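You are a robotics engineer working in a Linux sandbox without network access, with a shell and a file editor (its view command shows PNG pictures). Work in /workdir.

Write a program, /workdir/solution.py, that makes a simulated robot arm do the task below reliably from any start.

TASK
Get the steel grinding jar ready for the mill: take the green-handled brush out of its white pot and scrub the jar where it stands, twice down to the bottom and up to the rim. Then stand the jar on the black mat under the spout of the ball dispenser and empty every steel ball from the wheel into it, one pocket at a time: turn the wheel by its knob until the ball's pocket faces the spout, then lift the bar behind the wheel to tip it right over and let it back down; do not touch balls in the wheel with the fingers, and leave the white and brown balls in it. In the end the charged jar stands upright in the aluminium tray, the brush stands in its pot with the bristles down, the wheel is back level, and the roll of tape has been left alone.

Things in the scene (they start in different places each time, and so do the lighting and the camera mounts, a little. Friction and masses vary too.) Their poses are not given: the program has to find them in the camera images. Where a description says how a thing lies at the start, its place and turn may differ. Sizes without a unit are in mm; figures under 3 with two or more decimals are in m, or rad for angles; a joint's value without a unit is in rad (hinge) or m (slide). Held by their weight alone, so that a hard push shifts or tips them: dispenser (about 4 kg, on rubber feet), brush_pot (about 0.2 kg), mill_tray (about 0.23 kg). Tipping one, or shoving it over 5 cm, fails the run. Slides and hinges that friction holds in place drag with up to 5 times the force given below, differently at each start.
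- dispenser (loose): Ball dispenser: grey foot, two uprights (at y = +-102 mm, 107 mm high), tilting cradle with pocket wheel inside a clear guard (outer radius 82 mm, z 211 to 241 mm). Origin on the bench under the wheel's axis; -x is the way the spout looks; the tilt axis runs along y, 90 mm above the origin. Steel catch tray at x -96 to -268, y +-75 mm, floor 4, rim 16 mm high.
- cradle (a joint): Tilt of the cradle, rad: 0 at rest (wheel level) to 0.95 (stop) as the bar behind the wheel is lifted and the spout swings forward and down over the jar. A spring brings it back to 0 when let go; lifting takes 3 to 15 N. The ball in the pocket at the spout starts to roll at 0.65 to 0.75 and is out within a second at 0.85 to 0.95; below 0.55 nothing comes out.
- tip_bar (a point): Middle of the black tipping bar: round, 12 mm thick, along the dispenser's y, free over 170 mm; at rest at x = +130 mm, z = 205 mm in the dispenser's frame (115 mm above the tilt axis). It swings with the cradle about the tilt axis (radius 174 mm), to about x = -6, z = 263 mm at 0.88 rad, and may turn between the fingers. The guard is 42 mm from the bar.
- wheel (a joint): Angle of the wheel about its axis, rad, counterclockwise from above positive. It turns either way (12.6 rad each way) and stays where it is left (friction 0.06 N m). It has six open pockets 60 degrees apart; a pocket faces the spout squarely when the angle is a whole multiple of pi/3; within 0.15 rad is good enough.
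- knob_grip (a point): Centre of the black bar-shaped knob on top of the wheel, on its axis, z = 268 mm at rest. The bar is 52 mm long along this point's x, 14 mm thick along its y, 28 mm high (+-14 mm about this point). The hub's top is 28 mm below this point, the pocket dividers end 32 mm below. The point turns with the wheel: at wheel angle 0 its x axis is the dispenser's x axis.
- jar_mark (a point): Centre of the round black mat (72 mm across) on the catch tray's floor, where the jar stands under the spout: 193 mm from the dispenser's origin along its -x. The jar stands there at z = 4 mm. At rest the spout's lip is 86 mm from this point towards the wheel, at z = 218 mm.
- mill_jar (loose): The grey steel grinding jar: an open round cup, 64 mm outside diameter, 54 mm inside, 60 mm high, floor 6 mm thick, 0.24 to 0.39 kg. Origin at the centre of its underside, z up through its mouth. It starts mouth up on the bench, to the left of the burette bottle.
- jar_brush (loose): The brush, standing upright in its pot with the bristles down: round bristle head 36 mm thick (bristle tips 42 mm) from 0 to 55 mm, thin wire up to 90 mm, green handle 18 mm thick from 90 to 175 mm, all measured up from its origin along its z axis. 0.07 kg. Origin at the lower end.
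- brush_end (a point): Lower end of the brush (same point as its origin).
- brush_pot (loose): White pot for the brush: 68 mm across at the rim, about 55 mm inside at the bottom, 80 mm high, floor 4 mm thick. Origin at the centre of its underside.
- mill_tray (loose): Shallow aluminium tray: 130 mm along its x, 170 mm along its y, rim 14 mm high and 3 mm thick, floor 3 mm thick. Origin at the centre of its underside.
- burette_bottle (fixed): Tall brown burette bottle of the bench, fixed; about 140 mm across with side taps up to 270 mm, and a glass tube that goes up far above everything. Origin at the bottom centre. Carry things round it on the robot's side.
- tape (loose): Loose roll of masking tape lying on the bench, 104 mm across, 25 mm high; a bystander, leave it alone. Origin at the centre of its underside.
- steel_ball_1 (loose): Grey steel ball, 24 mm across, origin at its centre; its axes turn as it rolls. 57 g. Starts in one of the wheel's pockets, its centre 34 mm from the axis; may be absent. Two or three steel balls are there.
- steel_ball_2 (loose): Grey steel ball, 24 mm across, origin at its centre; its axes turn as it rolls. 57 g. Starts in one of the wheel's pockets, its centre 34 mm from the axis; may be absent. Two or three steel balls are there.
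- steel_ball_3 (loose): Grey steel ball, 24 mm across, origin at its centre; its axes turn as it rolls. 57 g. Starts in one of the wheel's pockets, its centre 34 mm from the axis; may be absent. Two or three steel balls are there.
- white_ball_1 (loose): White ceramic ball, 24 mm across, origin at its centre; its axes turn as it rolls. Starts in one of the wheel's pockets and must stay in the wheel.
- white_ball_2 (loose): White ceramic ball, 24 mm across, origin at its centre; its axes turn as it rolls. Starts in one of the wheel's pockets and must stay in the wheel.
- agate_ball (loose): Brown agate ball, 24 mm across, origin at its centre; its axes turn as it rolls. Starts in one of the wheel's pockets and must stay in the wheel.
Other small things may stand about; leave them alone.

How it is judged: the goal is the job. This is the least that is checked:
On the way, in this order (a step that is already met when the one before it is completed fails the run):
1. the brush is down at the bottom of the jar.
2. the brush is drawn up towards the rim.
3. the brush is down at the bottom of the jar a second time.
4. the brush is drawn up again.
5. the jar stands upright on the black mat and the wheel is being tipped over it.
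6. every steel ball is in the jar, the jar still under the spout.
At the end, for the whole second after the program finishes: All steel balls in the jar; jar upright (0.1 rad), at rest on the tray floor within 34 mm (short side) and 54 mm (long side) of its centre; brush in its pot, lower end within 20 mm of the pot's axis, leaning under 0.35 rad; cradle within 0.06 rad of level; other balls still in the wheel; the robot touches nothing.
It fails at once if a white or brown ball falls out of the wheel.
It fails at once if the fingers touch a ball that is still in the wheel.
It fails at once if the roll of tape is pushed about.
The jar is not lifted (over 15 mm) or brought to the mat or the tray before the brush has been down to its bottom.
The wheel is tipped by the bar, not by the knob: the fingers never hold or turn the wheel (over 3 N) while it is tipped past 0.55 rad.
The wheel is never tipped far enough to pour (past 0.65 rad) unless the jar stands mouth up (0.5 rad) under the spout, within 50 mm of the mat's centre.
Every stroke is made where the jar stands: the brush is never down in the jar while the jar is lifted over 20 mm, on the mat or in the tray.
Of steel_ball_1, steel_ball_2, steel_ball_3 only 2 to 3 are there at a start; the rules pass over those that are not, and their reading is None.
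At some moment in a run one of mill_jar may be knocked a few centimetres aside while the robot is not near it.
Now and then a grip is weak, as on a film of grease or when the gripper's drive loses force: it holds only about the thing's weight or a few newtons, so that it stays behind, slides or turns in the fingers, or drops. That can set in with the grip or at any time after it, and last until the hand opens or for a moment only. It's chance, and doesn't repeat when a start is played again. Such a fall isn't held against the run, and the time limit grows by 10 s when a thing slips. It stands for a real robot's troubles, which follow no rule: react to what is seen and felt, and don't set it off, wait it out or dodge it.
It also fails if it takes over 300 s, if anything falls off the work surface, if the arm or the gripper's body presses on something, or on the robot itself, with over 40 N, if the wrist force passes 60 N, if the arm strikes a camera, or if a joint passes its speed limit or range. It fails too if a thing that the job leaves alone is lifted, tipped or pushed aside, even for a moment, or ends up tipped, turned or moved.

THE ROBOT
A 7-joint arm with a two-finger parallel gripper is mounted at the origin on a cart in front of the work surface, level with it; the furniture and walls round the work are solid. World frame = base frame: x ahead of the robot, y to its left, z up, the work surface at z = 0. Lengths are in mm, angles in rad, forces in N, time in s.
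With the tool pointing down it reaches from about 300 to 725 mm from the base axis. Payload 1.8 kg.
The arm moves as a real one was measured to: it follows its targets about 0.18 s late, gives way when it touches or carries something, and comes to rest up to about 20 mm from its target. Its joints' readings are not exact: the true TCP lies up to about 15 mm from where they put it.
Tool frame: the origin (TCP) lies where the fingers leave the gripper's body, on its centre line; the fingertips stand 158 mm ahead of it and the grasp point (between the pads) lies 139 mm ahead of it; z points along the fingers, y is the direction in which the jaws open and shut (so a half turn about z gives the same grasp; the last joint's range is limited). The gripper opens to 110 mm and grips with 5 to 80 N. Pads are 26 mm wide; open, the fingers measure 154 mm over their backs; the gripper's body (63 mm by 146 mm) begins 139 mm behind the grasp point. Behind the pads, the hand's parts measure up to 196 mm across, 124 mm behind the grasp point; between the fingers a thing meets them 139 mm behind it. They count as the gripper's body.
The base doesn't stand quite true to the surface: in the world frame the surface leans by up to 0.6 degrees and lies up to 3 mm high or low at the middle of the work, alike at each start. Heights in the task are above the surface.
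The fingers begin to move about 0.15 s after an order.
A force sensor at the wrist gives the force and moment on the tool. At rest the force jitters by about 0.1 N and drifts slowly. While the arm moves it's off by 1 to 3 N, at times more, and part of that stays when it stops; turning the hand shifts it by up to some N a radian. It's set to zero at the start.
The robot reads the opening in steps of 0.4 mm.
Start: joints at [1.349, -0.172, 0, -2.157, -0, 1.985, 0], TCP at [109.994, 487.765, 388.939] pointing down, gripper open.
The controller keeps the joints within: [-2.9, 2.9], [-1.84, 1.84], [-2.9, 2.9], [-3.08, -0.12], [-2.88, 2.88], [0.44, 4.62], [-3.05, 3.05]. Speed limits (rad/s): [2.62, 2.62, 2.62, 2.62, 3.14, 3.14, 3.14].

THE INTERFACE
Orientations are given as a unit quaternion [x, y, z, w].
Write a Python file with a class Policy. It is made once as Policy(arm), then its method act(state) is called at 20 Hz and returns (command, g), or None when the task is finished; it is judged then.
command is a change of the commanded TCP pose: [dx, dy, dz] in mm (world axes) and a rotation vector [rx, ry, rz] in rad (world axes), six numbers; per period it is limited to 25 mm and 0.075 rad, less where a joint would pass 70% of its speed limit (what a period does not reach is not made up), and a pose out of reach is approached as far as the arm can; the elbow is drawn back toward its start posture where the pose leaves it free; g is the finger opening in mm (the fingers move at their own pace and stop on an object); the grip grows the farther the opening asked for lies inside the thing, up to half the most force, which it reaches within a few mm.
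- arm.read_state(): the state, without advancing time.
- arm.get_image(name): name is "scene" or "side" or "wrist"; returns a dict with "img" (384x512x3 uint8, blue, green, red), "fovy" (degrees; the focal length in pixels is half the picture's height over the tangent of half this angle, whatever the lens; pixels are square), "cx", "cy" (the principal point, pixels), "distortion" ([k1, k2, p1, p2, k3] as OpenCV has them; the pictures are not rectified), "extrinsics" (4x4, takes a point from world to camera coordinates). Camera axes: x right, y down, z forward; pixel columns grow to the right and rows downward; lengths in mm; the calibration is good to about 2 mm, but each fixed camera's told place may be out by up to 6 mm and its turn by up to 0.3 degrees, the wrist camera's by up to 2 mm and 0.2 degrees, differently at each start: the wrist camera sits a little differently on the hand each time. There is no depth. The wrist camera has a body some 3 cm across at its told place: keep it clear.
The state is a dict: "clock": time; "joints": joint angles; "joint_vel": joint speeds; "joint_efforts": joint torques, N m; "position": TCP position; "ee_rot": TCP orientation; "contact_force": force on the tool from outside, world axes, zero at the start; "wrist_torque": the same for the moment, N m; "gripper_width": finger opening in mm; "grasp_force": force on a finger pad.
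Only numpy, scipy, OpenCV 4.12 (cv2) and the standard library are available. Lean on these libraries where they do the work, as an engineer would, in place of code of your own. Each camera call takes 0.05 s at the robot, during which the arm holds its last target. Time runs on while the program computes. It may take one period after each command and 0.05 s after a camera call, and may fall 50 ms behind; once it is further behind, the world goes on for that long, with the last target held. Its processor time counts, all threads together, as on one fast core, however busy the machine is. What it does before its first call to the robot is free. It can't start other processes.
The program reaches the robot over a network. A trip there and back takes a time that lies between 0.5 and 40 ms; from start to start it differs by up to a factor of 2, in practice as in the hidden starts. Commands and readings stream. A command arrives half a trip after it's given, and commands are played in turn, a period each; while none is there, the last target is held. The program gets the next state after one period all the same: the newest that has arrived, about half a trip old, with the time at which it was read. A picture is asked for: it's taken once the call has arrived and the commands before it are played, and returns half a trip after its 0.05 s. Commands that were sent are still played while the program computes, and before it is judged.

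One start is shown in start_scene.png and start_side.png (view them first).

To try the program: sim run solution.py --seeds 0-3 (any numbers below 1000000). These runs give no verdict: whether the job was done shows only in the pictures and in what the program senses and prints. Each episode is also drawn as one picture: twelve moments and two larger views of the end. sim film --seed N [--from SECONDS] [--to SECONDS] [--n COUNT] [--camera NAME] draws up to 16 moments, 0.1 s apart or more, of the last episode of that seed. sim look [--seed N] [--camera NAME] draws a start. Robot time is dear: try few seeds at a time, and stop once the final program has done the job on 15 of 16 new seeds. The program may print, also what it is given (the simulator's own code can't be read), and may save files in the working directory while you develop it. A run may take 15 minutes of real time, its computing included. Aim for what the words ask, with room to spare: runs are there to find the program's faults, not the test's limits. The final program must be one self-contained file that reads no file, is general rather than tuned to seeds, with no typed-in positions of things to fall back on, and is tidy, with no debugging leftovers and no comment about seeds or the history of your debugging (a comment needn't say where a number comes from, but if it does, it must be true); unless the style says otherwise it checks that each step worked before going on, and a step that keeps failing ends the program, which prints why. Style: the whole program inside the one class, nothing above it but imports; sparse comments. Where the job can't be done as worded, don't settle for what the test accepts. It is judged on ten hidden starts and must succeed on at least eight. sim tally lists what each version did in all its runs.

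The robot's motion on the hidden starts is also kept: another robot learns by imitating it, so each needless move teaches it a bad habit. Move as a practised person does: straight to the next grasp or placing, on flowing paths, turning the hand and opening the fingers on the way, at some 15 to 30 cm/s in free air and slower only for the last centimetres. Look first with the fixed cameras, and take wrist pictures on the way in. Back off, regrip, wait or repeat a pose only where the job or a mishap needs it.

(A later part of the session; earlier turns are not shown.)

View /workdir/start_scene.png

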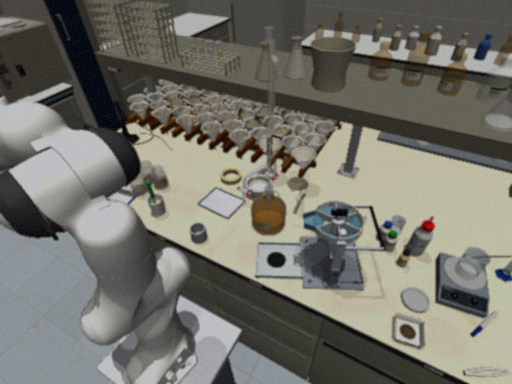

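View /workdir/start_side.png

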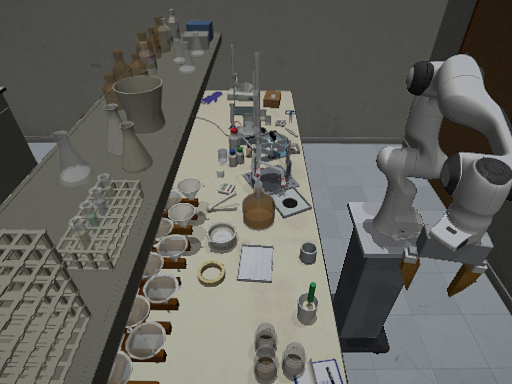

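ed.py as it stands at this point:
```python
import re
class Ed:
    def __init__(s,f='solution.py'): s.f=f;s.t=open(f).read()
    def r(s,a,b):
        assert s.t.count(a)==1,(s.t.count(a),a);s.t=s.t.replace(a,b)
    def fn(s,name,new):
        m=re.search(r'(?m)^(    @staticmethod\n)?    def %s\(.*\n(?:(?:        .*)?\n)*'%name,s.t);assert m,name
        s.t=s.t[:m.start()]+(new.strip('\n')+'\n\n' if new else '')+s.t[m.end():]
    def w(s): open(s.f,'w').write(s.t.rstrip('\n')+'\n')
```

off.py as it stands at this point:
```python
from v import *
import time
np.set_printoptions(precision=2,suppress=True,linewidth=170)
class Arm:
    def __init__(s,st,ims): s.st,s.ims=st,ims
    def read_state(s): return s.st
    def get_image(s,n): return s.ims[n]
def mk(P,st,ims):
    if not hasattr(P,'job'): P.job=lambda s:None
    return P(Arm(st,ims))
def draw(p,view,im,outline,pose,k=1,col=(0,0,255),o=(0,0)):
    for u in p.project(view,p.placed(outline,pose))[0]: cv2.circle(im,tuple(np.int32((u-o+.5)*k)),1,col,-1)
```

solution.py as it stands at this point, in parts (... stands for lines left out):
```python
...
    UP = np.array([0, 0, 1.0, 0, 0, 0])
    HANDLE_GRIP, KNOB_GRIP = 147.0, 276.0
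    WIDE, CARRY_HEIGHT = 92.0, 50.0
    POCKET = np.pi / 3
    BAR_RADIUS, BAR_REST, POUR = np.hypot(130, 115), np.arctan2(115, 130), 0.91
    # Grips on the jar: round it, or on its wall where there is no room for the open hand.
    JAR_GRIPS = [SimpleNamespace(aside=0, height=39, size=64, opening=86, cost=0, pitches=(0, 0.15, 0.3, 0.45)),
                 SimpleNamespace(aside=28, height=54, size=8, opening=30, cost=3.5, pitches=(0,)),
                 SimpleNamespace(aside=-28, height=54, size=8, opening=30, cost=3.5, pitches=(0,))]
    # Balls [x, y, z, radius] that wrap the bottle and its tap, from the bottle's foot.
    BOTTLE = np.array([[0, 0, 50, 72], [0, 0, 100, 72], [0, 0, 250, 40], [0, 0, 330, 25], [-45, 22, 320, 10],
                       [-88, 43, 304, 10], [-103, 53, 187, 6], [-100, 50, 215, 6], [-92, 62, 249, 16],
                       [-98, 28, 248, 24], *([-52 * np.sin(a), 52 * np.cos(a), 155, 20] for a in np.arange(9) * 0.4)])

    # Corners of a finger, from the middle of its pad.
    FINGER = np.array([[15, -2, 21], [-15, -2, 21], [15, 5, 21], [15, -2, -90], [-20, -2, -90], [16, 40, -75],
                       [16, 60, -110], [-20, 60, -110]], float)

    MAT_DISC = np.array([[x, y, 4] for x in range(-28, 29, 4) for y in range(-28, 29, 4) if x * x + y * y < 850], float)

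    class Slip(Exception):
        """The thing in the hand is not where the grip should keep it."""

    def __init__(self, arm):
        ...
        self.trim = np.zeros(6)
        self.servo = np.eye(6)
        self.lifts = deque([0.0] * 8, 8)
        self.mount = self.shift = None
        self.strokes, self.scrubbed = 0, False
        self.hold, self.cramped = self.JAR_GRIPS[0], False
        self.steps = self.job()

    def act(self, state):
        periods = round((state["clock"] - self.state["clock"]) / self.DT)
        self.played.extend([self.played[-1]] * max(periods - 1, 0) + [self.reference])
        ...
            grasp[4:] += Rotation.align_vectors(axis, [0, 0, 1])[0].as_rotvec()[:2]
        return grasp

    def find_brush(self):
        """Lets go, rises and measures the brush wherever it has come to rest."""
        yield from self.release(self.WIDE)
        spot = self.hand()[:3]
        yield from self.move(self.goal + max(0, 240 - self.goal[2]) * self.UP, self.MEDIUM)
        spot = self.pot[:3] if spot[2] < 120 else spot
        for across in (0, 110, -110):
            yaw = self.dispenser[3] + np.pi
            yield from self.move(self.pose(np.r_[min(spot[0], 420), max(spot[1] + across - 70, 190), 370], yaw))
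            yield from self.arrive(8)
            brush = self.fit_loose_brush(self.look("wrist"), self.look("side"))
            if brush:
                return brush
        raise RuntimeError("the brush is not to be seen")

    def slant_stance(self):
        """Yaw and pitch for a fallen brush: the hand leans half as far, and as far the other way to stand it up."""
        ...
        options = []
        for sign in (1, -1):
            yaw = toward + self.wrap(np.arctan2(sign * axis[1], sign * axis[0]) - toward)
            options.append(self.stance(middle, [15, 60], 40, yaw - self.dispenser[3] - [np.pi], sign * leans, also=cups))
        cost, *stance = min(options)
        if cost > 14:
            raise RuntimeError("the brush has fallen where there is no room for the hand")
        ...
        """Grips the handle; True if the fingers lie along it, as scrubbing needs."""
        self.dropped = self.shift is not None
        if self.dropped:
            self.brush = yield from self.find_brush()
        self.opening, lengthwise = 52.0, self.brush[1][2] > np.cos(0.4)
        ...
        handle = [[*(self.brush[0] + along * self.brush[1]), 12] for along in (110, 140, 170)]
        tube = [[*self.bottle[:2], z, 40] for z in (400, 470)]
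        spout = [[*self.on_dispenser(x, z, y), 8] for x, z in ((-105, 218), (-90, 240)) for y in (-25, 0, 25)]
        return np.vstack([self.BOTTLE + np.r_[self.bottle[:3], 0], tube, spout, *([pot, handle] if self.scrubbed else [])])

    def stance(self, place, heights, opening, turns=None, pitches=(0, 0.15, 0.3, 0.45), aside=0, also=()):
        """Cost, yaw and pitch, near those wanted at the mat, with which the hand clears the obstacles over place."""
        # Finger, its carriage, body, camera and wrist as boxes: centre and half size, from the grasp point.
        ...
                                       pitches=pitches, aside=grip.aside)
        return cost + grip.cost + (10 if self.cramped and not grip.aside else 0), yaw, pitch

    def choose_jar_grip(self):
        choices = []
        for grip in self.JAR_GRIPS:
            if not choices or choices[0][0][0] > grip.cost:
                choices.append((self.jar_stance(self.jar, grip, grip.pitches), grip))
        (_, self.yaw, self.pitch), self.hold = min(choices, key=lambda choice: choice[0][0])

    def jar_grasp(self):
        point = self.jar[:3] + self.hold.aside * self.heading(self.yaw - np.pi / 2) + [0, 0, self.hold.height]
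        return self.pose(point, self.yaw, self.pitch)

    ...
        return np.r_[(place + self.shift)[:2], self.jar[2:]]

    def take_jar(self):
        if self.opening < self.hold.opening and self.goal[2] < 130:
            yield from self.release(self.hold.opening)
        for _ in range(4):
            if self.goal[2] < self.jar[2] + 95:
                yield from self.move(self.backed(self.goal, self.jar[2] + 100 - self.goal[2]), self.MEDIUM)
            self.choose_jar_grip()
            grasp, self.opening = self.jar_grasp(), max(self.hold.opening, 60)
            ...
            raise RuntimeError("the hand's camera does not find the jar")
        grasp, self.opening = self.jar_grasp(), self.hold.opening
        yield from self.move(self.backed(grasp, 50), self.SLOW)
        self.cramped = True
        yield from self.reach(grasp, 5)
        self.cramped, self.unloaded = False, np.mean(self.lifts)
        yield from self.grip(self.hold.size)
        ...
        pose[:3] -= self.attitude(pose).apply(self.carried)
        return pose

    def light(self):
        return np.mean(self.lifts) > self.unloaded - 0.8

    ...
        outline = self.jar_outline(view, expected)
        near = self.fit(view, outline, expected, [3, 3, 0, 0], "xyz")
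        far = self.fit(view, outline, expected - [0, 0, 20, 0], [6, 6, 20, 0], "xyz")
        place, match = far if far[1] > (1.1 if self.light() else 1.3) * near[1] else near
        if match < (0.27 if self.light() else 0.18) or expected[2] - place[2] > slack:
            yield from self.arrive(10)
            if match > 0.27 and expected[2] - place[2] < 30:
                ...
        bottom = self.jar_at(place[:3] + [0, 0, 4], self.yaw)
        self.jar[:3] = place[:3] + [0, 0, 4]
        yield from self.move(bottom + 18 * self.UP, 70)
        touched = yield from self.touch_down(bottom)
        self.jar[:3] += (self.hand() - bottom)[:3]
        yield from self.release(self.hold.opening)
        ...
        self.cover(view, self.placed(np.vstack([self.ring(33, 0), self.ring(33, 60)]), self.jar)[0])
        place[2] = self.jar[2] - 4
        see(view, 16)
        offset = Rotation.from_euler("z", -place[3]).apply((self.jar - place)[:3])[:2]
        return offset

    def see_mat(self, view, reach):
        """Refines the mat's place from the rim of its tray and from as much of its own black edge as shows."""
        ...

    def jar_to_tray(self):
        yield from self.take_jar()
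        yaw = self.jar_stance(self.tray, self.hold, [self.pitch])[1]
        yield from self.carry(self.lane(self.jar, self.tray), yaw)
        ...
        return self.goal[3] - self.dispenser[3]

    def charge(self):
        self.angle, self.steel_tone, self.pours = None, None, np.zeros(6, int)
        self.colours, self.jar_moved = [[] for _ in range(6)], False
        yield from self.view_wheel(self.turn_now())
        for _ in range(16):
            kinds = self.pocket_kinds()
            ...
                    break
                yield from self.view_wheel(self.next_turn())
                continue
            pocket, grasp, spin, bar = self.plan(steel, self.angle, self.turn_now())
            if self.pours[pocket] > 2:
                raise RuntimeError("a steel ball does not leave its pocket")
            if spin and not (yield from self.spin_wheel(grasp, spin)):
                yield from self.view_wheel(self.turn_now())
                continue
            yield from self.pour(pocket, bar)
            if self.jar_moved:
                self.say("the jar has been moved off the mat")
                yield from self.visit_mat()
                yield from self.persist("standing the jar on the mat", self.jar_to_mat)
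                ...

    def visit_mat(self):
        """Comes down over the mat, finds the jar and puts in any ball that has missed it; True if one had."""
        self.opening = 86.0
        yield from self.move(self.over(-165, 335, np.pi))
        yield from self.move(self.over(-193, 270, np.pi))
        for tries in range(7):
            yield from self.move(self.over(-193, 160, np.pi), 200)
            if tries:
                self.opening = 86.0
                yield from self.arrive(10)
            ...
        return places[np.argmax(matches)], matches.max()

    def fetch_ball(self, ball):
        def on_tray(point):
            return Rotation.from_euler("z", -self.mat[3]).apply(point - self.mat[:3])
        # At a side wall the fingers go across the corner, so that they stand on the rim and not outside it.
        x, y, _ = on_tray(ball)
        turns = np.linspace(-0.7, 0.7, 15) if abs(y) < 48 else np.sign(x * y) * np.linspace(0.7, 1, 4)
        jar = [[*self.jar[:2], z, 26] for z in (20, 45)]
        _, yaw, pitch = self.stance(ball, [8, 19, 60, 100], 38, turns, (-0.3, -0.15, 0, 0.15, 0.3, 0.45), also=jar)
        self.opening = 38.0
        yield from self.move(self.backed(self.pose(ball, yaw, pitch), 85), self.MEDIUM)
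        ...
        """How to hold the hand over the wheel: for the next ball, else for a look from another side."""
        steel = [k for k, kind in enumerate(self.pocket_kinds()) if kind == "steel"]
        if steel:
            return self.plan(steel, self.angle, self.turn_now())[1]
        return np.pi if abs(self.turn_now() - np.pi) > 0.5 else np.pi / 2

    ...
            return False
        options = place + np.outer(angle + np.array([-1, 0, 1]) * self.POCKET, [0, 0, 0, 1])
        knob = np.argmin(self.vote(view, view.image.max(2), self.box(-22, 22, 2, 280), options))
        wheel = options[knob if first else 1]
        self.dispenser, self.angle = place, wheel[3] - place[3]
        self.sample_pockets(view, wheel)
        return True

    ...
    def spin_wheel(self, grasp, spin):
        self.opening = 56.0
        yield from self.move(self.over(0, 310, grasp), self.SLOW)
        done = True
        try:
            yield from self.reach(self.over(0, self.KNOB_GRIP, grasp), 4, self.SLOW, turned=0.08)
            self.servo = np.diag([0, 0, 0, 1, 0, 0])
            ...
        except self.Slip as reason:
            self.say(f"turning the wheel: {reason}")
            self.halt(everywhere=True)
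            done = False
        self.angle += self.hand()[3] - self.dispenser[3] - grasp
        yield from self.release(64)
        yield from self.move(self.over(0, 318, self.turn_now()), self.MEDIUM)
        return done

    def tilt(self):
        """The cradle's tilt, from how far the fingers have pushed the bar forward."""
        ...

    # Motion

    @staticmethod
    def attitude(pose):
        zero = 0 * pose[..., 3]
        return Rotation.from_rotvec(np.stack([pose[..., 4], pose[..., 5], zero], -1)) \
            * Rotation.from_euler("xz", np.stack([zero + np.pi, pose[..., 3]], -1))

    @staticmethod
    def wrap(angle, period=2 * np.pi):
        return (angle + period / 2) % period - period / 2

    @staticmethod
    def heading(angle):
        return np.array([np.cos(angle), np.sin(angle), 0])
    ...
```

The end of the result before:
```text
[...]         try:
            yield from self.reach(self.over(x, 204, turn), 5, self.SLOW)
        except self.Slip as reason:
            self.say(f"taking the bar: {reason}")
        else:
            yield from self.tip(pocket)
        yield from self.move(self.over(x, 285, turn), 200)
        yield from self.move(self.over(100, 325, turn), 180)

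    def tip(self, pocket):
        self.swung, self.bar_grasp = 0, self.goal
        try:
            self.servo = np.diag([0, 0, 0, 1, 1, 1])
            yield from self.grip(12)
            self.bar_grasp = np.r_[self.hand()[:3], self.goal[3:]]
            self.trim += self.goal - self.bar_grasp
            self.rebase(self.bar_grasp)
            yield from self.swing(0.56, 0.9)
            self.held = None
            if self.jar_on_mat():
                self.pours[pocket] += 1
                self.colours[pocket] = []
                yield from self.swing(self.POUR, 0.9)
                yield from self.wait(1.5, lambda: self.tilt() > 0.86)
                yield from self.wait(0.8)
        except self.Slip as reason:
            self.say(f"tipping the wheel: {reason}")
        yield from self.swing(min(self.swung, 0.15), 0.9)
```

```bash
cd /workdir && cat > e8.py <<'E'
from ed import Ed
e=Ed()
e.fn('plan','''
    def plan(self, pockets):
        """First step of the order that turns the hand least: pocket, hand on the knob, spin, hand on the bar."""
        toward = np.arctan2(self.dispenser[1], self.dispenser[0]) - self.dispenser[3]

        def search(order, angle, turn):
            if not order:
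                return abs(turn - np.pi), None
            short = self.wrap(-order[0] * self.POCKET - angle)
            spins = [spin for spin in (short, short - np.sign(short) * 2 * np.pi) if abs(spin) < 4.3]
            ways = [(None, 0)] if abs(short) < 0.06 else strokes(angle, spins)
            if not ways:
                grasp, spin = min(strokes(angle, [short / 2]), key=lambda way: abs(way[0] - turn))
                cost = abs(grasp - turn) + abs(spin) + 3 + search(order, angle + spin, grasp + spin)[0]
                return cost, (order[0], grasp, spin, None)
            options = []
            for grasp, spin in ways:
                start = turn if grasp is None else grasp
                bar = np.pi / 2 * (1 if start + spin > -0.3 else -1)
                cost = abs(start - turn) + 1.2 * abs(spin) + abs(bar - start - spin)
                options.append((cost + search(order[1:], angle + spin, bar)[0],
                                (order[0], bar if grasp is None else grasp, spin, bar)))
            return min(options, key=lambda option: option[0])

        def strokes(angle, spins):
            """The grasps on the knob from which the last joint can make one of the spins."""
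            grasps = self.wrap(angle, np.pi) + np.pi * np.array([-1, 0, 1])
            return [(grasp, spin) for grasp, spin in product(grasps, spins)
                    if max(abs(toward - grasp), abs(toward - grasp - spin)) < 2.85]
        orders = (search(order, self.angle, self.turn_now()) for order in permutations(pockets))
        return min(orders, key=lambda option: option[0])[1]
'''.replace("strokes(","feasible("))
e.r("self.plan(steel, self.angle, self.turn_now())[1]","self.plan(steel)[1]")
e.r("self.plan(steel, self.angle, self.turn_now())","self.plan(steel)")
e.r('''            if spin and not (yield from self.spin_wheel(grasp, spin)):
                yield from self.view_wheel(self.turn_now())
                continue
''','''            if spin:
                yield from self.spin_wheel(grasp, spin)
            if bar is None or not self.angle_sure:
                yield from self.view_wheel(self.turn_now())
                continue
''')
e.r("        done = True\n","")
e.r("            done = False\n","            self.angle_sure = False\n")
e.r("        return done\n","")
e.r('''        wheel = options[knob if first else 1]
        self.dispenser, self.angle = place, wheel[3] - place[3]
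''','''        wheel = options[1 if self.angle_sure else knob]
        self.dispenser, self.angle, self.angle_sure = place, wheel[3] - place[3], True
''')
e.r('''        self.angle, self.steel_tone, self.pours = None, None, np.zeros(6, int)
        self.colours, self.jar_moved = [[] for _ in range(6)], False
''','')
e.r('''        self.mount = self.shift = None
        self.strokes, self.scrubbed = 0, False
        self.hold, self.cramped = self.JAR_GRIPS[0], False
''','''        self.mount = self.shift = None
        self.strokes, self.scrubbed, self.dropped = 0, False, False
        self.jar_grip, self.cramped, self.jar_moved = self.ROUND_GRIP, False, False
        self.angle, self.angle_sure, self.steel_tone = None, False, None
        self.colours, self.pours = [[] for _ in range(6)], np.zeros(6, int)
''')
e.r('''    JAR_GRIPS = [SimpleNamespace(aside=0, height=39, size=64, opening=86, cost=0, pitches=(0, 0.15, 0.3, 0.45)),
                 SimpleNamespace(aside=28, height=54, size=8, opening=30, cost=3.5, pitches=(0,)),
                 SimpleNamespace(aside=-28, height=54, size=8, opening=30, cost=3.5, pitches=(0,))]
''','''    ROUND_GRIP = SimpleNamespace(aside=0, height=39, size=64, opening=86, cost=0, pitches=PITCHES)
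    WALL_GRIPS = [SimpleNamespace(aside=aside, height=54, size=8, opening=30, cost=3.5, pitches=(0,))
                  for aside in (28, -28)]
''')
e.r('''    POCKET = np.pi / 3
''','''    PITCHES = (0, 0.15, 0.3, 0.45)
    POCKET = np.pi / 3
''')
e.r("pitches=(0, 0.15, 0.3, 0.45), aside","pitches=PITCHES, aside")
e.r("(-0.3, -0.15, 0, 0.15, 0.3, 0.45)","(-0.3, -0.15, *self.PITCHES)")
e.fn('choose_jar_grip','''
    def choose_jar_grip(self):
        choices = [(*self.jar_stance(self.jar, grip, grip.pitches), grip)
                   for grip in (self.ROUND_GRIP, *self.WALL_GRIPS)]
        _, self.yaw, self.pitch, self.hold = min(choices, key=lambda choice: choice[0])
''')
e.t=e.t.replace("self.hold.","self.jar_grip.").replace("self.hold,","self.jar_grip,").replace("self.hold =","self.jar_grip =")
e.r('''        point = self.jar[:3] + self.jar_grip.aside * self.heading(self.yaw - np.pi / 2) + [0, 0, self.jar_grip.height]
        return self.pose(point, self.yaw, self.pitch)
''','''        offset = self.jar_grip.aside * self.heading(self.yaw - np.pi / 2) + [0, 0, self.jar_grip.height]
        return self.pose(self.jar[:3] + offset, self.yaw, self.pitch)
''')
e.t=e.t.replace("self.opening = 86.0","self.opening = self.ROUND_GRIP.opening")
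e.r('''        self.cramped = True
''','''        # If the hand is stopped on the way in, the next try takes the jar by its wall.
        self.cramped = True
''')
e.r("touched = yield from self.touch_down(bottom)","yield from self.touch_down(bottom)")
e.r('''        offset = Rotation.from_euler("z", -place[3]).apply((self.jar - place)[:3])[:2]
        return offset
''','''        return self.relative(self.jar, place)[:2]
''')
e.r('''        def on_tray(point):
            return Rotation.from_euler("z", -self.mat[3]).apply(point - self.mat[:3])
        # At a side wall the fingers go across the corner, so that they stand on the rim and not outside it.
        x, y, _ = on_tray(ball)
''','''        x, y, _ = self.relative(ball, self.mat)
        # At a side wall the fingers go across the corner, so that they stand on the rim and not outside it.
''')
e.r('''    @staticmethod
    def pose(''','''    @staticmethod
    def relative(point, place):
        return Rotation.from_euler("z", -place[3]).apply(point[:3] - place[:3])

    @staticmethod
    def pose(''')
e.r('''        return np.vstack([self.BOTTLE + np.r_[self.bottle[:3], 0], tube, spout, *([pot, handle] if self.scrubbed else [])])
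''','''        bottle = self.BOTTLE + np.r_[self.bottle[:3], 0]
        return np.vstack([bottle, tube, spout, *([pot, handle] if self.scrubbed else [])])
''')
e.r('''            options.append(self.stance(middle, [15, 60], 40, yaw - self.dispenser[3] - [np.pi], sign * leans, also=cups))
''','''            turns = np.array([yaw - self.dispenser[3] - np.pi])
            options.append(self.stance(middle, [15, 60], 40, turns, sign * leans, also=cups))
''')
e.fn('find_brush','''
    def find_brush(self):
        """Lets go, rises and measures the brush wherever it has come to rest."""
        yield from self.release(self.WIDE)
        x, y = self.hand()[:2]
        yield from self.move(self.goal + max(0, 240 - self.goal[2]) * self.UP, self.MEDIUM)
        for along in (-70, 40, -180):
            clear_of_bottle = [min(x, self.bottle[0] - 170), max(y + along, self.bottle[1] + 220), 370]
            yield from self.move(self.pose(clear_of_bottle, self.dispenser[3] + np.pi))
            yield from self.arrive(8)
            brush = self.fit_loose_brush(self.look("wrist"), self.look("side"))
            if brush:
                return brush
        raise RuntimeError("the brush is not to be seen")
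''')
e.r("def light(self)","def weightless(self)")
e.t=e.t.replace("self.light()","self.weightless()")
e.r('''        """The thing in the hand is not where the grip should keep it."""''','''        """A mishap after which the step is tried again."""''')
e.r("np.arange(9) * 0.4)])\n\n","np.arange(9) * 0.4)])\n")
e.r("[-20, 60, -110]], float)\n\n","[-20, 60, -110]], float)\n")
e.w()
E
python3 e8.py; awk 'length>120{print FILENAME": "FNR": "length}' solution.py; python3 -m pyflakes solution.py
cat > t16.py <<'E'
from off import *
from solution import Policy
import itertools
p=mk(Policy,*L(0));p.survey();R=np.random.default_rng(0);n=0;tm=0
for i in range(1500):
    p.dispenser[3]=R.uniform(-1.65,-1.0);p.angle=R.choice([R.uniform(-3,3),R.integers(-3,3)*np.pi/3]);p.goal[3]=p.dispenser[3]+R.choice([np.pi,np.pi/2,-np.pi/2])
    t=time.time();r=p.plan(list(R.choice(6,R.integers(1,4),replace=False)));tm=max(tm,time.time()-t);n+=r[3] is None
print(n,tm)
E
python3 t16.py; sed -n '/# Motion/,$p' solution.py
```

```text
6 0.004775524139404297
    # Motion

    @staticmethod
    def attitude(pose):
        zero = 0 * pose[..., 3]
        return Rotation.from_rotvec(np.stack([pose[..., 4], pose[..., 5], zero], -1)) \
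            * Rotation.from_euler("xz", np.stack([zero + np.pi, pose[..., 3]], -1))

    @staticmethod
    def wrap(angle, period=2 * np.pi):
        return (angle + period / 2) % period - period / 2

    @staticmethod
    def heading(angle):
        return np.array([np.cos(angle), np.sin(angle), 0])

    @staticmethod
    def relative(point, place):
        return Rotation.from_euler("z", -place[3]).apply(point[:3] - place[:3])

    @staticmethod
    def pose(point, yaw, pitch=0.0):
        """Fingers down at point; pitch leans the hand towards its camera's side."""
        return np.r_[point[:3], yaw, -pitch * np.sin(yaw), pitch * np.cos(yaw)]

    def backed(self, pose, distance):
        return pose - np.r_[self.attitude(pose).apply([0, 0, distance]), 0, 0, 0]

    def hand(self):
        turn = Rotation.from_quat(self.state["ee_rot"])
        axis = turn.apply([0, 0, 1])
        lean = Rotation.align_vectors(axis, [0, 0, -1])[0]
        x = (lean.inv() * turn).apply([1, 0, 0])
        point = self.state["position"] + self.GRASP_DEPTH * axis
        rough = np.arctan2(point[1], point[0]) - self.state["joints"][6]
        return np.r_[point, rough + self.wrap(np.arctan2(x[1], x[0]) - rough), lean.as_rotvec()[:2]]

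    def held_point(self, offset):
        hand = self.hand()
        return hand[:3] + self.attitude(hand).apply(offset)

    def follow(self):
        """Smooths the goal into a reference and trims away the arm's sag and friction, but gives way to a push."""
        self.trail.append(self.goal)
        self.reference = self.window @ np.array(self.trail)
        expected = np.average(list(self.played)[:6], axis=0, weights=[1, 4, 5, 5, 4, 2])
        error = self.servo @ (expected - self.hand())
        limit = np.array([35, 35, 35, 0.1, 0.1, 0.1])
        force = np.array(self.state["contact_force"])
        give = 0.6 * force * max(0, 1 - 22 / (np.linalg.norm(force) + 1e-9))
        self.trim = np.clip(self.trim + 3.0 * self.DT * error + np.r_[give, 0, 0, 0], -limit, limit)
        step = self.reference + self.trim + 0.5 * error - self.sent
        step /= max(1, np.linalg.norm(step[:3]) / 20, np.linalg.norm(step[3:]) / 0.072)
        old, new = self.attitude(self.sent), self.attitude(self.sent + step)
        self.sent = self.sent + step
        shift = step[:3] - self.GRASP_DEPTH * (new.apply([0, 0, 1]) - old.apply([0, 0, 1]))
        return np.r_[shift, (new * old.inv()).as_rotvec()]

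    def move(self, target, speed=FAST, stop=None):
        """Leads the goal to target without coming to rest there; True if stop() cut it short."""
        start, span = self.goal, target - self.goal
        duration = max(np.linalg.norm(span[:3]) / speed, np.linalg.norm(span[3:]) / self.TURN)
        count = max(1, round(duration / self.DT))
        for i in range(1, count + 1):
            if stop and stop():
                return True
            self.goal = start + span * i / count
            yield
        return False

    def wait(self, seconds, stop=None):
        end = self.state["clock"] + seconds
        while self.state["clock"] < end - 0.01:
            if stop and stop():
                return True
            yield
        return False

    def there(self, within, turned=0.05):
        error = self.hand() - self.goal
        return np.linalg.norm(error[:3]) < within and abs(error[3]) < turned

    def arrive(self, within, turned=0.05):
        yield from self.wait(1.5, lambda: self.there(within, turned))

    def reach(self, target, within, speed=120, turned=0.05):
        """The last stretch to a grasp; backs away if the hand meets something."""
        free = np.array(self.state["contact_force"])

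        def blocked():
            return np.linalg.norm(self.state["contact_force"] - free) > 13
        if not (yield from self.move(target, speed, blocked)):
            yield from self.wait(1.5, lambda: blocked() or self.there(within, turned))
        if blocked():
            self.halt(everywhere=True)
            yield from self.move(self.backed(self.goal, 45), self.MEDIUM)
            raise self.Slip("the hand met something on its way in")

    def rebase(self, pose):
        self.goal = self.reference = pose
        self.trail.extend([pose] * self.trail.maxlen)
        self.played.extend([pose] * self.played.maxlen)

    def halt(self, everywhere=False):
        """Stops the hand at its present height, or in every direction."""
        self.rebase(self.hand() if everywhere else self.reference + (self.hand() - self.reference) * self.UP)

    def touch_down(self, target):
        """Lowers the hand towards target and a little beyond; True if what it holds met something."""
        free = np.mean(self.lifts)

        def pressed():
            return min(self.lifts[-1], self.lifts[-2]) > free + (6.5 if self.hand()[2] > target[2] + 18 else 3.5)
        touched = False
        if self.goal[2] > target[2] + 14:
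            touched = yield from self.move(target + 12 * self.UP, 100, pressed)
        touched = touched or (yield from self.move(target - 17 * self.UP, 40, pressed)) \
            or (yield from self.wait(0.6, pressed))
        self.halt()
        return touched

    def grip(self, size):
        self.opening = max(size - 11.0, 0)
        widths = deque([np.inf] * 2, 2)

        def closed():
            widths.append(self.state["gripper_width"])
            return self.state["grasp_force"] > 12 and abs(widths[0] - widths[1]) < 0.5
        yield from self.wait(0.9, closed)
        if not max(size - 8.5, 1.5) < widths[1] < size + 4:
            raise self.Slip(f"the fingers closed to {widths[1]:.0f} mm on a thing of {size} mm")
        self.held = widths[1]

    def release(self, opening):
        self.held, self.opening = None, float(opening)
        width = self.state["gripper_width"]
        yield from self.wait(0.6, lambda: self.state["gripper_width"] > min(width + 8, opening - 3))
        self.servo = np.eye(6)

    # Vision

    def look(self, name):
        shot = self.arm.get_image(name)
        image, matrix = shot["img"], np.array(shot["extrinsics"])
        view = SimpleNamespace(
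            name=name, image=image, turn=matrix[:3, :3], eye=np.linalg.inv(matrix)[:3, 3], edges=None,
            focal=image.shape[0] / 2 / np.tan(np.radians(shot["fovy"]) / 2),
            centre=np.array([shot["cx"], shot["cy"]]), lens=np.array(shot["distortion"], float),
            clear=np.ones(image.shape[:2], np.uint8))
        if name == "wrist":
            if self.mount is None:
                hand = self.hand()
                self.mount = view.turn @ self.attitude(hand).as_matrix(), view.turn @ (hand[:3] - view.eye)
            view.tool, view.grasp = view.turn.T @ self.mount[0], view.eye + self.mount[1] @ view.turn
            finger = self.FINGER + [0, self.state["gripper_width"] / 2, 0]
            for side in (-1, 1):
                self.cover(view, view.grasp + finger * [1, side, 1] @ view.tool.T)
        return view

    @staticmethod
    def project(view, points):
        local = (points - view.eye) @ view.turn.T
        flat = local[..., :2] / np.maximum(local[..., 2:], 1)
        square = np.minimum(flat[..., :1] ** 2 + flat[..., 1:] ** 2, 1.5)
        return flat * (1 + square * (view.lens[0] + square * view.lens[1])) * view.focal + view.centre

    @staticmethod
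    def ray(view, pixel):
        flat = cv2.undistortPoints(np.reshape((pixel - view.centre) / view.focal, (1, 1, 2)), np.eye(3), view.lens)
        direction = np.r_[flat.ravel(), 1] @ view.turn
        return direction / np.linalg.norm(direction)

    @staticmethod
    def sample(image, pixels):
        return cv2.remap(image, np.float32(pixels), None, cv2.INTER_LINEAR)

    def cover(self, view, points):
        hull = cv2.convexHull(np.int32(self.project(view, points[:, :3])))
        cv2.fillConvexPoly(view.clear, hull, 0)

    @staticmethod
    def ring(radius, z, count=36, x=0, arc=(0, 2 * np.pi)):
        """Outline points as rows of [position, tangent]."""
        a = np.linspace(*arc, count, endpoint=False) + (arc[1] - arc[0]) / count / 2
        return np.c_[x + radius * np.cos(a), radius * np.sin(a), 0 * a + z, -np.sin(a), np.cos(a), 0 * a]

    @staticmethod
    def line(a, b, count=8):
        along = np.subtract(b, a)
        return np.c_[np.linspace(a, b, count + 2)[1:-1], np.tile(along / np.linalg.norm(along), (count, 1))]

    def box(self, x0, x1, y, z, count=8):
        corners = [(x0, -y, z), (x1, -y, z), (x1, y, z), (x0, y, z)]
        return np.vstack([self.line(corners[i - 1], corners[i], count) for i in range(4)])

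    @staticmethod
    def placed(points, poses):
        x, y, z, yaw = np.atleast_2d(poses).T[:4, :, None]
        c, s = np.cos(yaw), np.sin(yaw)
        return np.stack([x + c * points[:, 0] - s * points[:, 1],
                         y + s * points[:, 0] + c * points[:, 1], z + points[:, 2]], -1)

    def match(self, view, outline, poses):
        """How well the picture's edges run along the outline at each pose, at most 1."""
        if view.edges is None:
            light = cv2.GaussianBlur(cv2.log(np.float32(view.image) + 15), (0, 0), 0.8)
            gx, gy = cv2.Sobel(light, -1, 1, 0, scale=1 / 8), cv2.Sobel(light, -1, 0, 1, scale=1 / 8)
            xx, yy, xy = (cv2.transform(g, np.full((1, 3), 1 / 3)) for g in (gx * gx, gy * gy, gx * gy))
            size = np.sqrt(xx + yy) + 1e-6
            weight = view.clear / (size * (size + 0.003 + 2 * np.median(size[::4, ::4])))
            view.edges = cv2.merge([(yy - xx) * weight, -2 * xy * weight])
        pixels = self.project(view, self.placed(outline, poses))
        along = self.project(view, self.placed(outline[:, :3] + outline[:, 3:], poses)) - pixels
        u, v = along[..., 0], along[..., 1]
        edges = self.sample(view.edges, pixels)
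        return ((edges[..., 0] * (u * u - v * v) + edges[..., 1] * 2 * u * v) / (u * u + v * v + 1e-9)).mean(1)

    @staticmethod
    def grid(centre, reach, steps):
        axes = [c + s * np.arange(-(r // s), r // s + 1) for c, r, s in zip(centre, reach, steps)]
        return np.stack(np.meshgrid(*axes), -1).reshape(-1, len(axes))

    def fit(self, view, outline, guess, reach, free):
        """Pose near guess where the outline matches best, and the match; free names the refined axes."""
        step = 1.4 * np.linalg.norm(guess[:3] - view.eye) / view.focal + 0.8
        steps = np.array([step, step, 4, 0.04])
        poses = self.grid(guess, reach, steps)
        poses = poses[np.argsort(-self.match(view, outline[::3], poses))[:40]]
        nudges = self.grid(np.zeros(4), np.sign(reach), np.ones(4)) * steps / 3
        poses = (poses[:, None] + nudges).reshape(-1, 4)
        best = poses[np.argmax(self.match(view, outline, poses))]
        axes = np.diag([1, 1, 3, 0.015])[["xyzr".index(name) for name in free]]
        simplex = np.vstack([np.zeros(len(axes)), np.eye(len(axes))])
        result = minimize(lambda x: -self.match(view, outline, best + x @ axes)[0], simplex[0], method="Nelder-Mead",
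                          options={"initial_simplex": simplex, "xatol": 0.1, "fatol": 1e-3, "maxfev": 110})
        return best + result.x @ axes, -result.fun

    def vote(self, view, feature, points, poses):
        return self.sample(np.float32(feature), self.project(view, self.placed(points, poses))).mean(1)

    def bench(self, step):
        poses = self.grid([570, 0, 0, 0], [240, 640, 0, 0], [step, step, 1, 1])
        return poses[np.hypot(poses[:, 0], poses[:, 1]) < 820]

    def tones(self, view):
        """Log brightness and log blueness of the picture, both against the bench top."""
        light = cv2.log(np.float32(cv2.blur(view.image, (3, 3))) + 5)
        tones = cv2.merge([light[..., 1], light[..., 0] - (light[..., 1] + light[..., 2]) / 2])
        seen = self.sample(tones, self.project(view, self.bench(25)[None, :, :3]))[0]
        seen = seen[seen[:, 0] > np.median(seen[:, 0])]
        return cv2.split(tones - np.median(seen, axis=0))

    def flanks(self, view, place, radius, height):
        """Foot and sides of an upright cylinder as the camera sees them."""
        toward = np.arctan2(*(view.eye - place[:3])[1::-1])
        side, up = radius * self.heading(toward + np.pi / 2), np.array([0, 0, height])
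        return np.vstack([self.ring(radius, 0, 16, arc=(toward - np.pi / 2, toward + np.pi / 2)),
                          self.line(side, up + side, 7), self.line(-side, up - side, 7)])

    def jar_outline(self, view, place):
        toward = np.arctan2(*(view.eye - place[:3])[1::-1])
        if view.name == "wrist":
            return np.vstack([self.ring(32, 60, 40), self.ring(27, 60, 40),
                              self.ring(32, 0, 13, arc=(toward - 1, toward + 1))])
        return np.vstack([self.ring(32, 60, 14, arc=(toward + np.pi / 2, toward + 1.5 * np.pi)),
                          self.ring(26, 60, 12, arc=(toward - 1.2, toward + 1.2)), self.flanks(view, place, 32, 60)])

    def spot_jar(self, views, places):
        """Where each fixed camera sees the jar, among the given places."""
        body = np.vstack([self.ring(18, 15, 6), self.ring(18, 45, 6)])
        around = self.ring(62, 25, 12)
        votes = 0
        for view in views:
            bright, blue = self.tones(view)
            steel = np.clip(blue / 0.12, 0, 1) * np.clip(-bright / 0.4, 0.3, 1)
            votes = votes + self.vote(view, steel, body, places) - 0.6 * self.vote(view, steel, around, places)
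        guess = places[np.argmax(votes)]
        return [self.fit(view, self.jar_outline(view, guess), guess, [20, 20, 0, 0], "xy") for view in views]

    def frame_outline(self):
        return np.vstack([self.ring(36, 4, 24, x=-193), self.box(-268, -96, 75, 16, 6),
                          self.ring(81, 241, 24, arc=(-2.6, 2.6)),
                          self.line((124, -80, 205), (124, 80, 205)), self.line((136, -80, 205), (136, 80, 205))])

    def spoke_outline(self):
        parts = [self.ring(21, 240, 12)]
        for angle in (np.arange(6) + 0.5) * self.POCKET:
            along, across = self.heading(angle), self.heading(angle + np.pi / 2)
            parts += [self.line(22 * along + s * across + [0, 0, 236], 76 * along + s * across + [0, 0, 236], 7)
                      for s in (-1.5, 1.5)]
        return np.vstack(parts)

    def cradle_outline(self):
        parts = [self.bar_outline()]
        for radius in (78.5, 82.5):
            corners = [radius * self.heading(angle) + [0, 0, 241] for angle in np.linspace(-2.69, 2.69, 16)]
            parts += [self.line(a, b, 3) for a, b in zip(corners, corners[1:])]
        return np.vstack(parts)

    def bar_outline(self):
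        return np.vstack([self.line((x, -80, 205), (x, 80, 205), 21) for x in (124, 136)])

    def survey(self):
        self.look("wrist")
        views = scene, side = self.look("scene"), self.look("side")
        places = self.bench(8)
        body = np.vstack([self.ring(45, 25, 8), self.ring(45, 100, 8)])
        votes = sum(self.vote(view, np.clip(-self.tones(view)[1], 0, 0.4), body, places) for view in views)
        guess = places[votes > 0.95 * votes.max()].mean(0)
        self.bottle = self.agree("burette bottle", [
            self.fit(view, self.flanks(view, guess, 69, 110), guess, [35, 35, 0, 0], "xy") for view in views])

        bright = self.tones(scene)[0]
        votes = self.vote(scene, bright, self.ring(50, 4, 12), places) \
            - self.vote(scene, bright, np.vstack([self.ring(24, 4, 8), self.ring(8, 4, 3)]), places)
        mat = self.agree("mat", [self.fit(scene, self.ring(36, 4), places[np.argmax(votes)], [12, 12, 0, 0], "xy")])
        poses = np.array([np.r_[mat[:3] + 193 * self.heading(a), a] for a in np.arange(-np.pi, np.pi, 0.012)])
        outline = self.frame_outline()
        guess = poses[np.argmax(self.match(scene, outline, poses))]
        self.dispenser = self.agree("dispenser", [self.fit(scene, outline, guess, [0, 0, 0, 0], "xyr")])
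        self.mat = np.r_[mat[:3], self.dispenser[3]]
        self.mat_to_bottle, self.mat_seen = (self.bottle - mat)[:2], {}
        for view in views:
            seen = self.fit(view, self.ring(36, 4), mat, [30, 30, 0, 0], "xy")[0]
            self.mat_seen[view.name] = seen, np.median(self.mat_brightness(view, seen))

        self.spot_brush(views)
        self.pot = np.r_[self.brush[0][:2], 0, 0]
        left = places[(places[:, 1] > self.bottle[1]) & (np.linalg.norm(places - self.pot, axis=1) > 65)]
        self.jar = self.agree("jar", self.spot_jar(views, left))

        floor = np.vstack([self.ring(50, 3, 12), self.ring(25, 3, 6)])
        left = left[left[:, 1] > self.bottle[1] + 100]
        votes = sum(self.vote(view, np.clip(self.tones(view)[1] / 0.08, 0, 1), floor, left) for view in views)
        poses = self.grid(left[votes > 0.97 * votes.max()].mean(0), [21, 21, 0, 1.6], [7, 7, 1, 0.07])
        outline = self.box(-65, 65, 85, 14)
        guess = poses[np.argmax(self.match(side, outline, poses) + self.match(scene, outline, poses))]
        self.tray = self.agree("tray", [self.fit(view, outline, guess, [12, 12, 0, 0.05], "xyr") for view in views])

    @staticmethod
    def agree(name, sightings):
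        places = [place for place, match in sightings if match > 0.3]
        if not places:
            raise RuntimeError(f"the {name} is not to be seen")
        return np.mean(places, axis=0)

    @staticmethod
    def green_blobs(view):
        blue, green, red = cv2.split(np.float32(view.image))
        mask = np.uint8(green > 1.11 * np.maximum(blue, red) + 3)
        outlines = cv2.findContours(mask, cv2.RETR_EXTERNAL, cv2.CHAIN_APPROX_NONE)[0]
        return [blob[:, 0].astype(float) for blob in outlines if cv2.contourArea(blob) > 15]

    def handle_sightings(self, view, height):
        """Size in mm, place if at this height, and outline of each green blob to the left of the bottle."""
        sightings = []
        for blob in self.green_blobs(view):
            ray = self.ray(view, blob.mean(0))
            middle = view.eye + ray * (height - view.eye[2]) / ray[2]
            if middle[1] > self.bottle[1] and np.hypot(*middle[:2]) < 760:
                sightings.append((len(blob) * np.linalg.norm(middle - view.eye) / view.focal, middle, blob))
        return sorted(sightings, key=lambda sighting: -sighting[0])

    def spot_brush(self, views):
        """Takes the largest green blob for the handle of the standing brush."""
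        sightings = [sighting for view in views for sighting in self.handle_sightings(view, 136)]
        if not sightings:
            raise RuntimeError("no standing brush is to be seen")
        best = max(sightings, key=lambda sighting: sighting[0])[1]
        middle = np.mean([seen for _, seen, _ in sightings if np.linalg.norm(seen - best) < 25], axis=0)
        self.brush = (np.r_[middle[:2], 4], np.array([0, 0, 1.0]))

    def handle_misfit(self, view, blob, end, axis):
        """How far the handle's extent in the picture differs from the blob's, in 16 directions."""
        directions = self.ring(1, 0, 16)[:, :2].T
        surface = self.project(view, self.brush_surface(end, axis, [(9, 90), (8.4, 175)]))
        return (surface @ directions).max(0) - (blob @ directions).max(0) - 0.4

    def fit_loose_brush(self, wrist, side):
        """The brush as (lower end, axis) at any lean, with its head on the bench; None if it is not seen whole."""
        side.eye = side.eye + self.shift[:3]
        seen = [(view, *sighting[1:]) for view in (wrist, side) for sighting in self.handle_sightings(view, 60)[:1]]
        if not seen or seen[0][0] is not wrist:
            return None

        def brush(x):
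            axis = Rotation.from_rotvec([x[3], x[4], 0]).apply([0, 0, 1])
            return x[:3] - 132 * axis, axis

        def misfit(x):
            end, axis = brush(x)
            return np.r_[np.hstack([self.handle_misfit(view, blob, end, axis) / (1 if view is wrist else 3)
                                    for view, _, blob in seen]), end[2] - self.pot[2] - 4 - 15 * np.hypot(*axis[:2])]

        def head_match(end, axis):
            across = np.cross(axis, wrist.eye - end)
            across /= np.linalg.norm(across)
            return max(self.match(wrist, np.vstack([self.line(end + side * radius * across + low * axis,
                                                              end + side * radius * across + high * axis)
                                                    for side in (-1, 1)]), np.zeros(4))[0]
                       for radius, low, high in ((18, 0, 55), (20, 0, 55), (1.5, 55, 90)))
        fits = [least_squares(misfit, np.r_[seen[0][1], lean * self.heading(a)[:2]], loss="soft_l1", max_nfev=25,
                              x_scale=[1, 1, 1, 0.01, 0.01], ftol=1e-2)
                for lean, a in product((0.5, 1.5), np.arange(4) * np.pi / 2)]
        best = min(fits, key=lambda fit: fit.cost - 10 * head_match(*brush(fit.x)))
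        return brush(best.x) if best.cost < 25 else None

    def brush_surface(self, end, axis, sections):
        across = np.cross(axis, [0.3, 1, 0])
        across /= np.linalg.norm(across)
        frame = np.array([across, np.cross(axis, across), axis])
        return end + np.vstack([self.ring(radius, along, 24)[:, :3] for radius, along in sections]) @ frame

    def fit_handle(self, view, end, axis, in_hand=False):
        """The brush as (lower end, axis) whose handle has the extent of the green in the wrist picture."""
        middle = end + 132 * axis
        reach = 50 * view.focal / np.linalg.norm(middle - view.eye)
        blobs = [blob for blob in self.green_blobs(view)
                 if np.linalg.norm(blob - self.project(view, middle), axis=1).min() < reach]
        if not blobs:
            raise self.Slip("the hand's camera does not find the brush")
        across = view.tool[:, 1] - (view.tool[:, 1] @ axis) * axis
        frame = np.array([np.cross(across, axis), across, axis])
        pivot, freedom = (self.HANDLE_GRIP, [1, 2, 30, 0.01, 0.2]) if in_hand else (0, [10, 10, 1, 0.15, 0.15])
        if axis[2] < 0.9 and not in_hand:
            pivot, freedom = self.HANDLE_GRIP, [2, 10, 10, 0.1, 0.03]

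        def brush(x):
            x = x * freedom
            new = Rotation.from_rotvec(x[3:] @ frame[:2]).apply(axis)
            return end + pivot * (axis - new) + x[:3] @ frame, new

        def misfit(x):
            return np.r_[self.handle_misfit(view, np.vstack(blobs), *brush(x)), x]
        return brush(least_squares(misfit, np.zeros(5), loss="soft_l1", max_nfev=20, ftol=1e-3).x)
```

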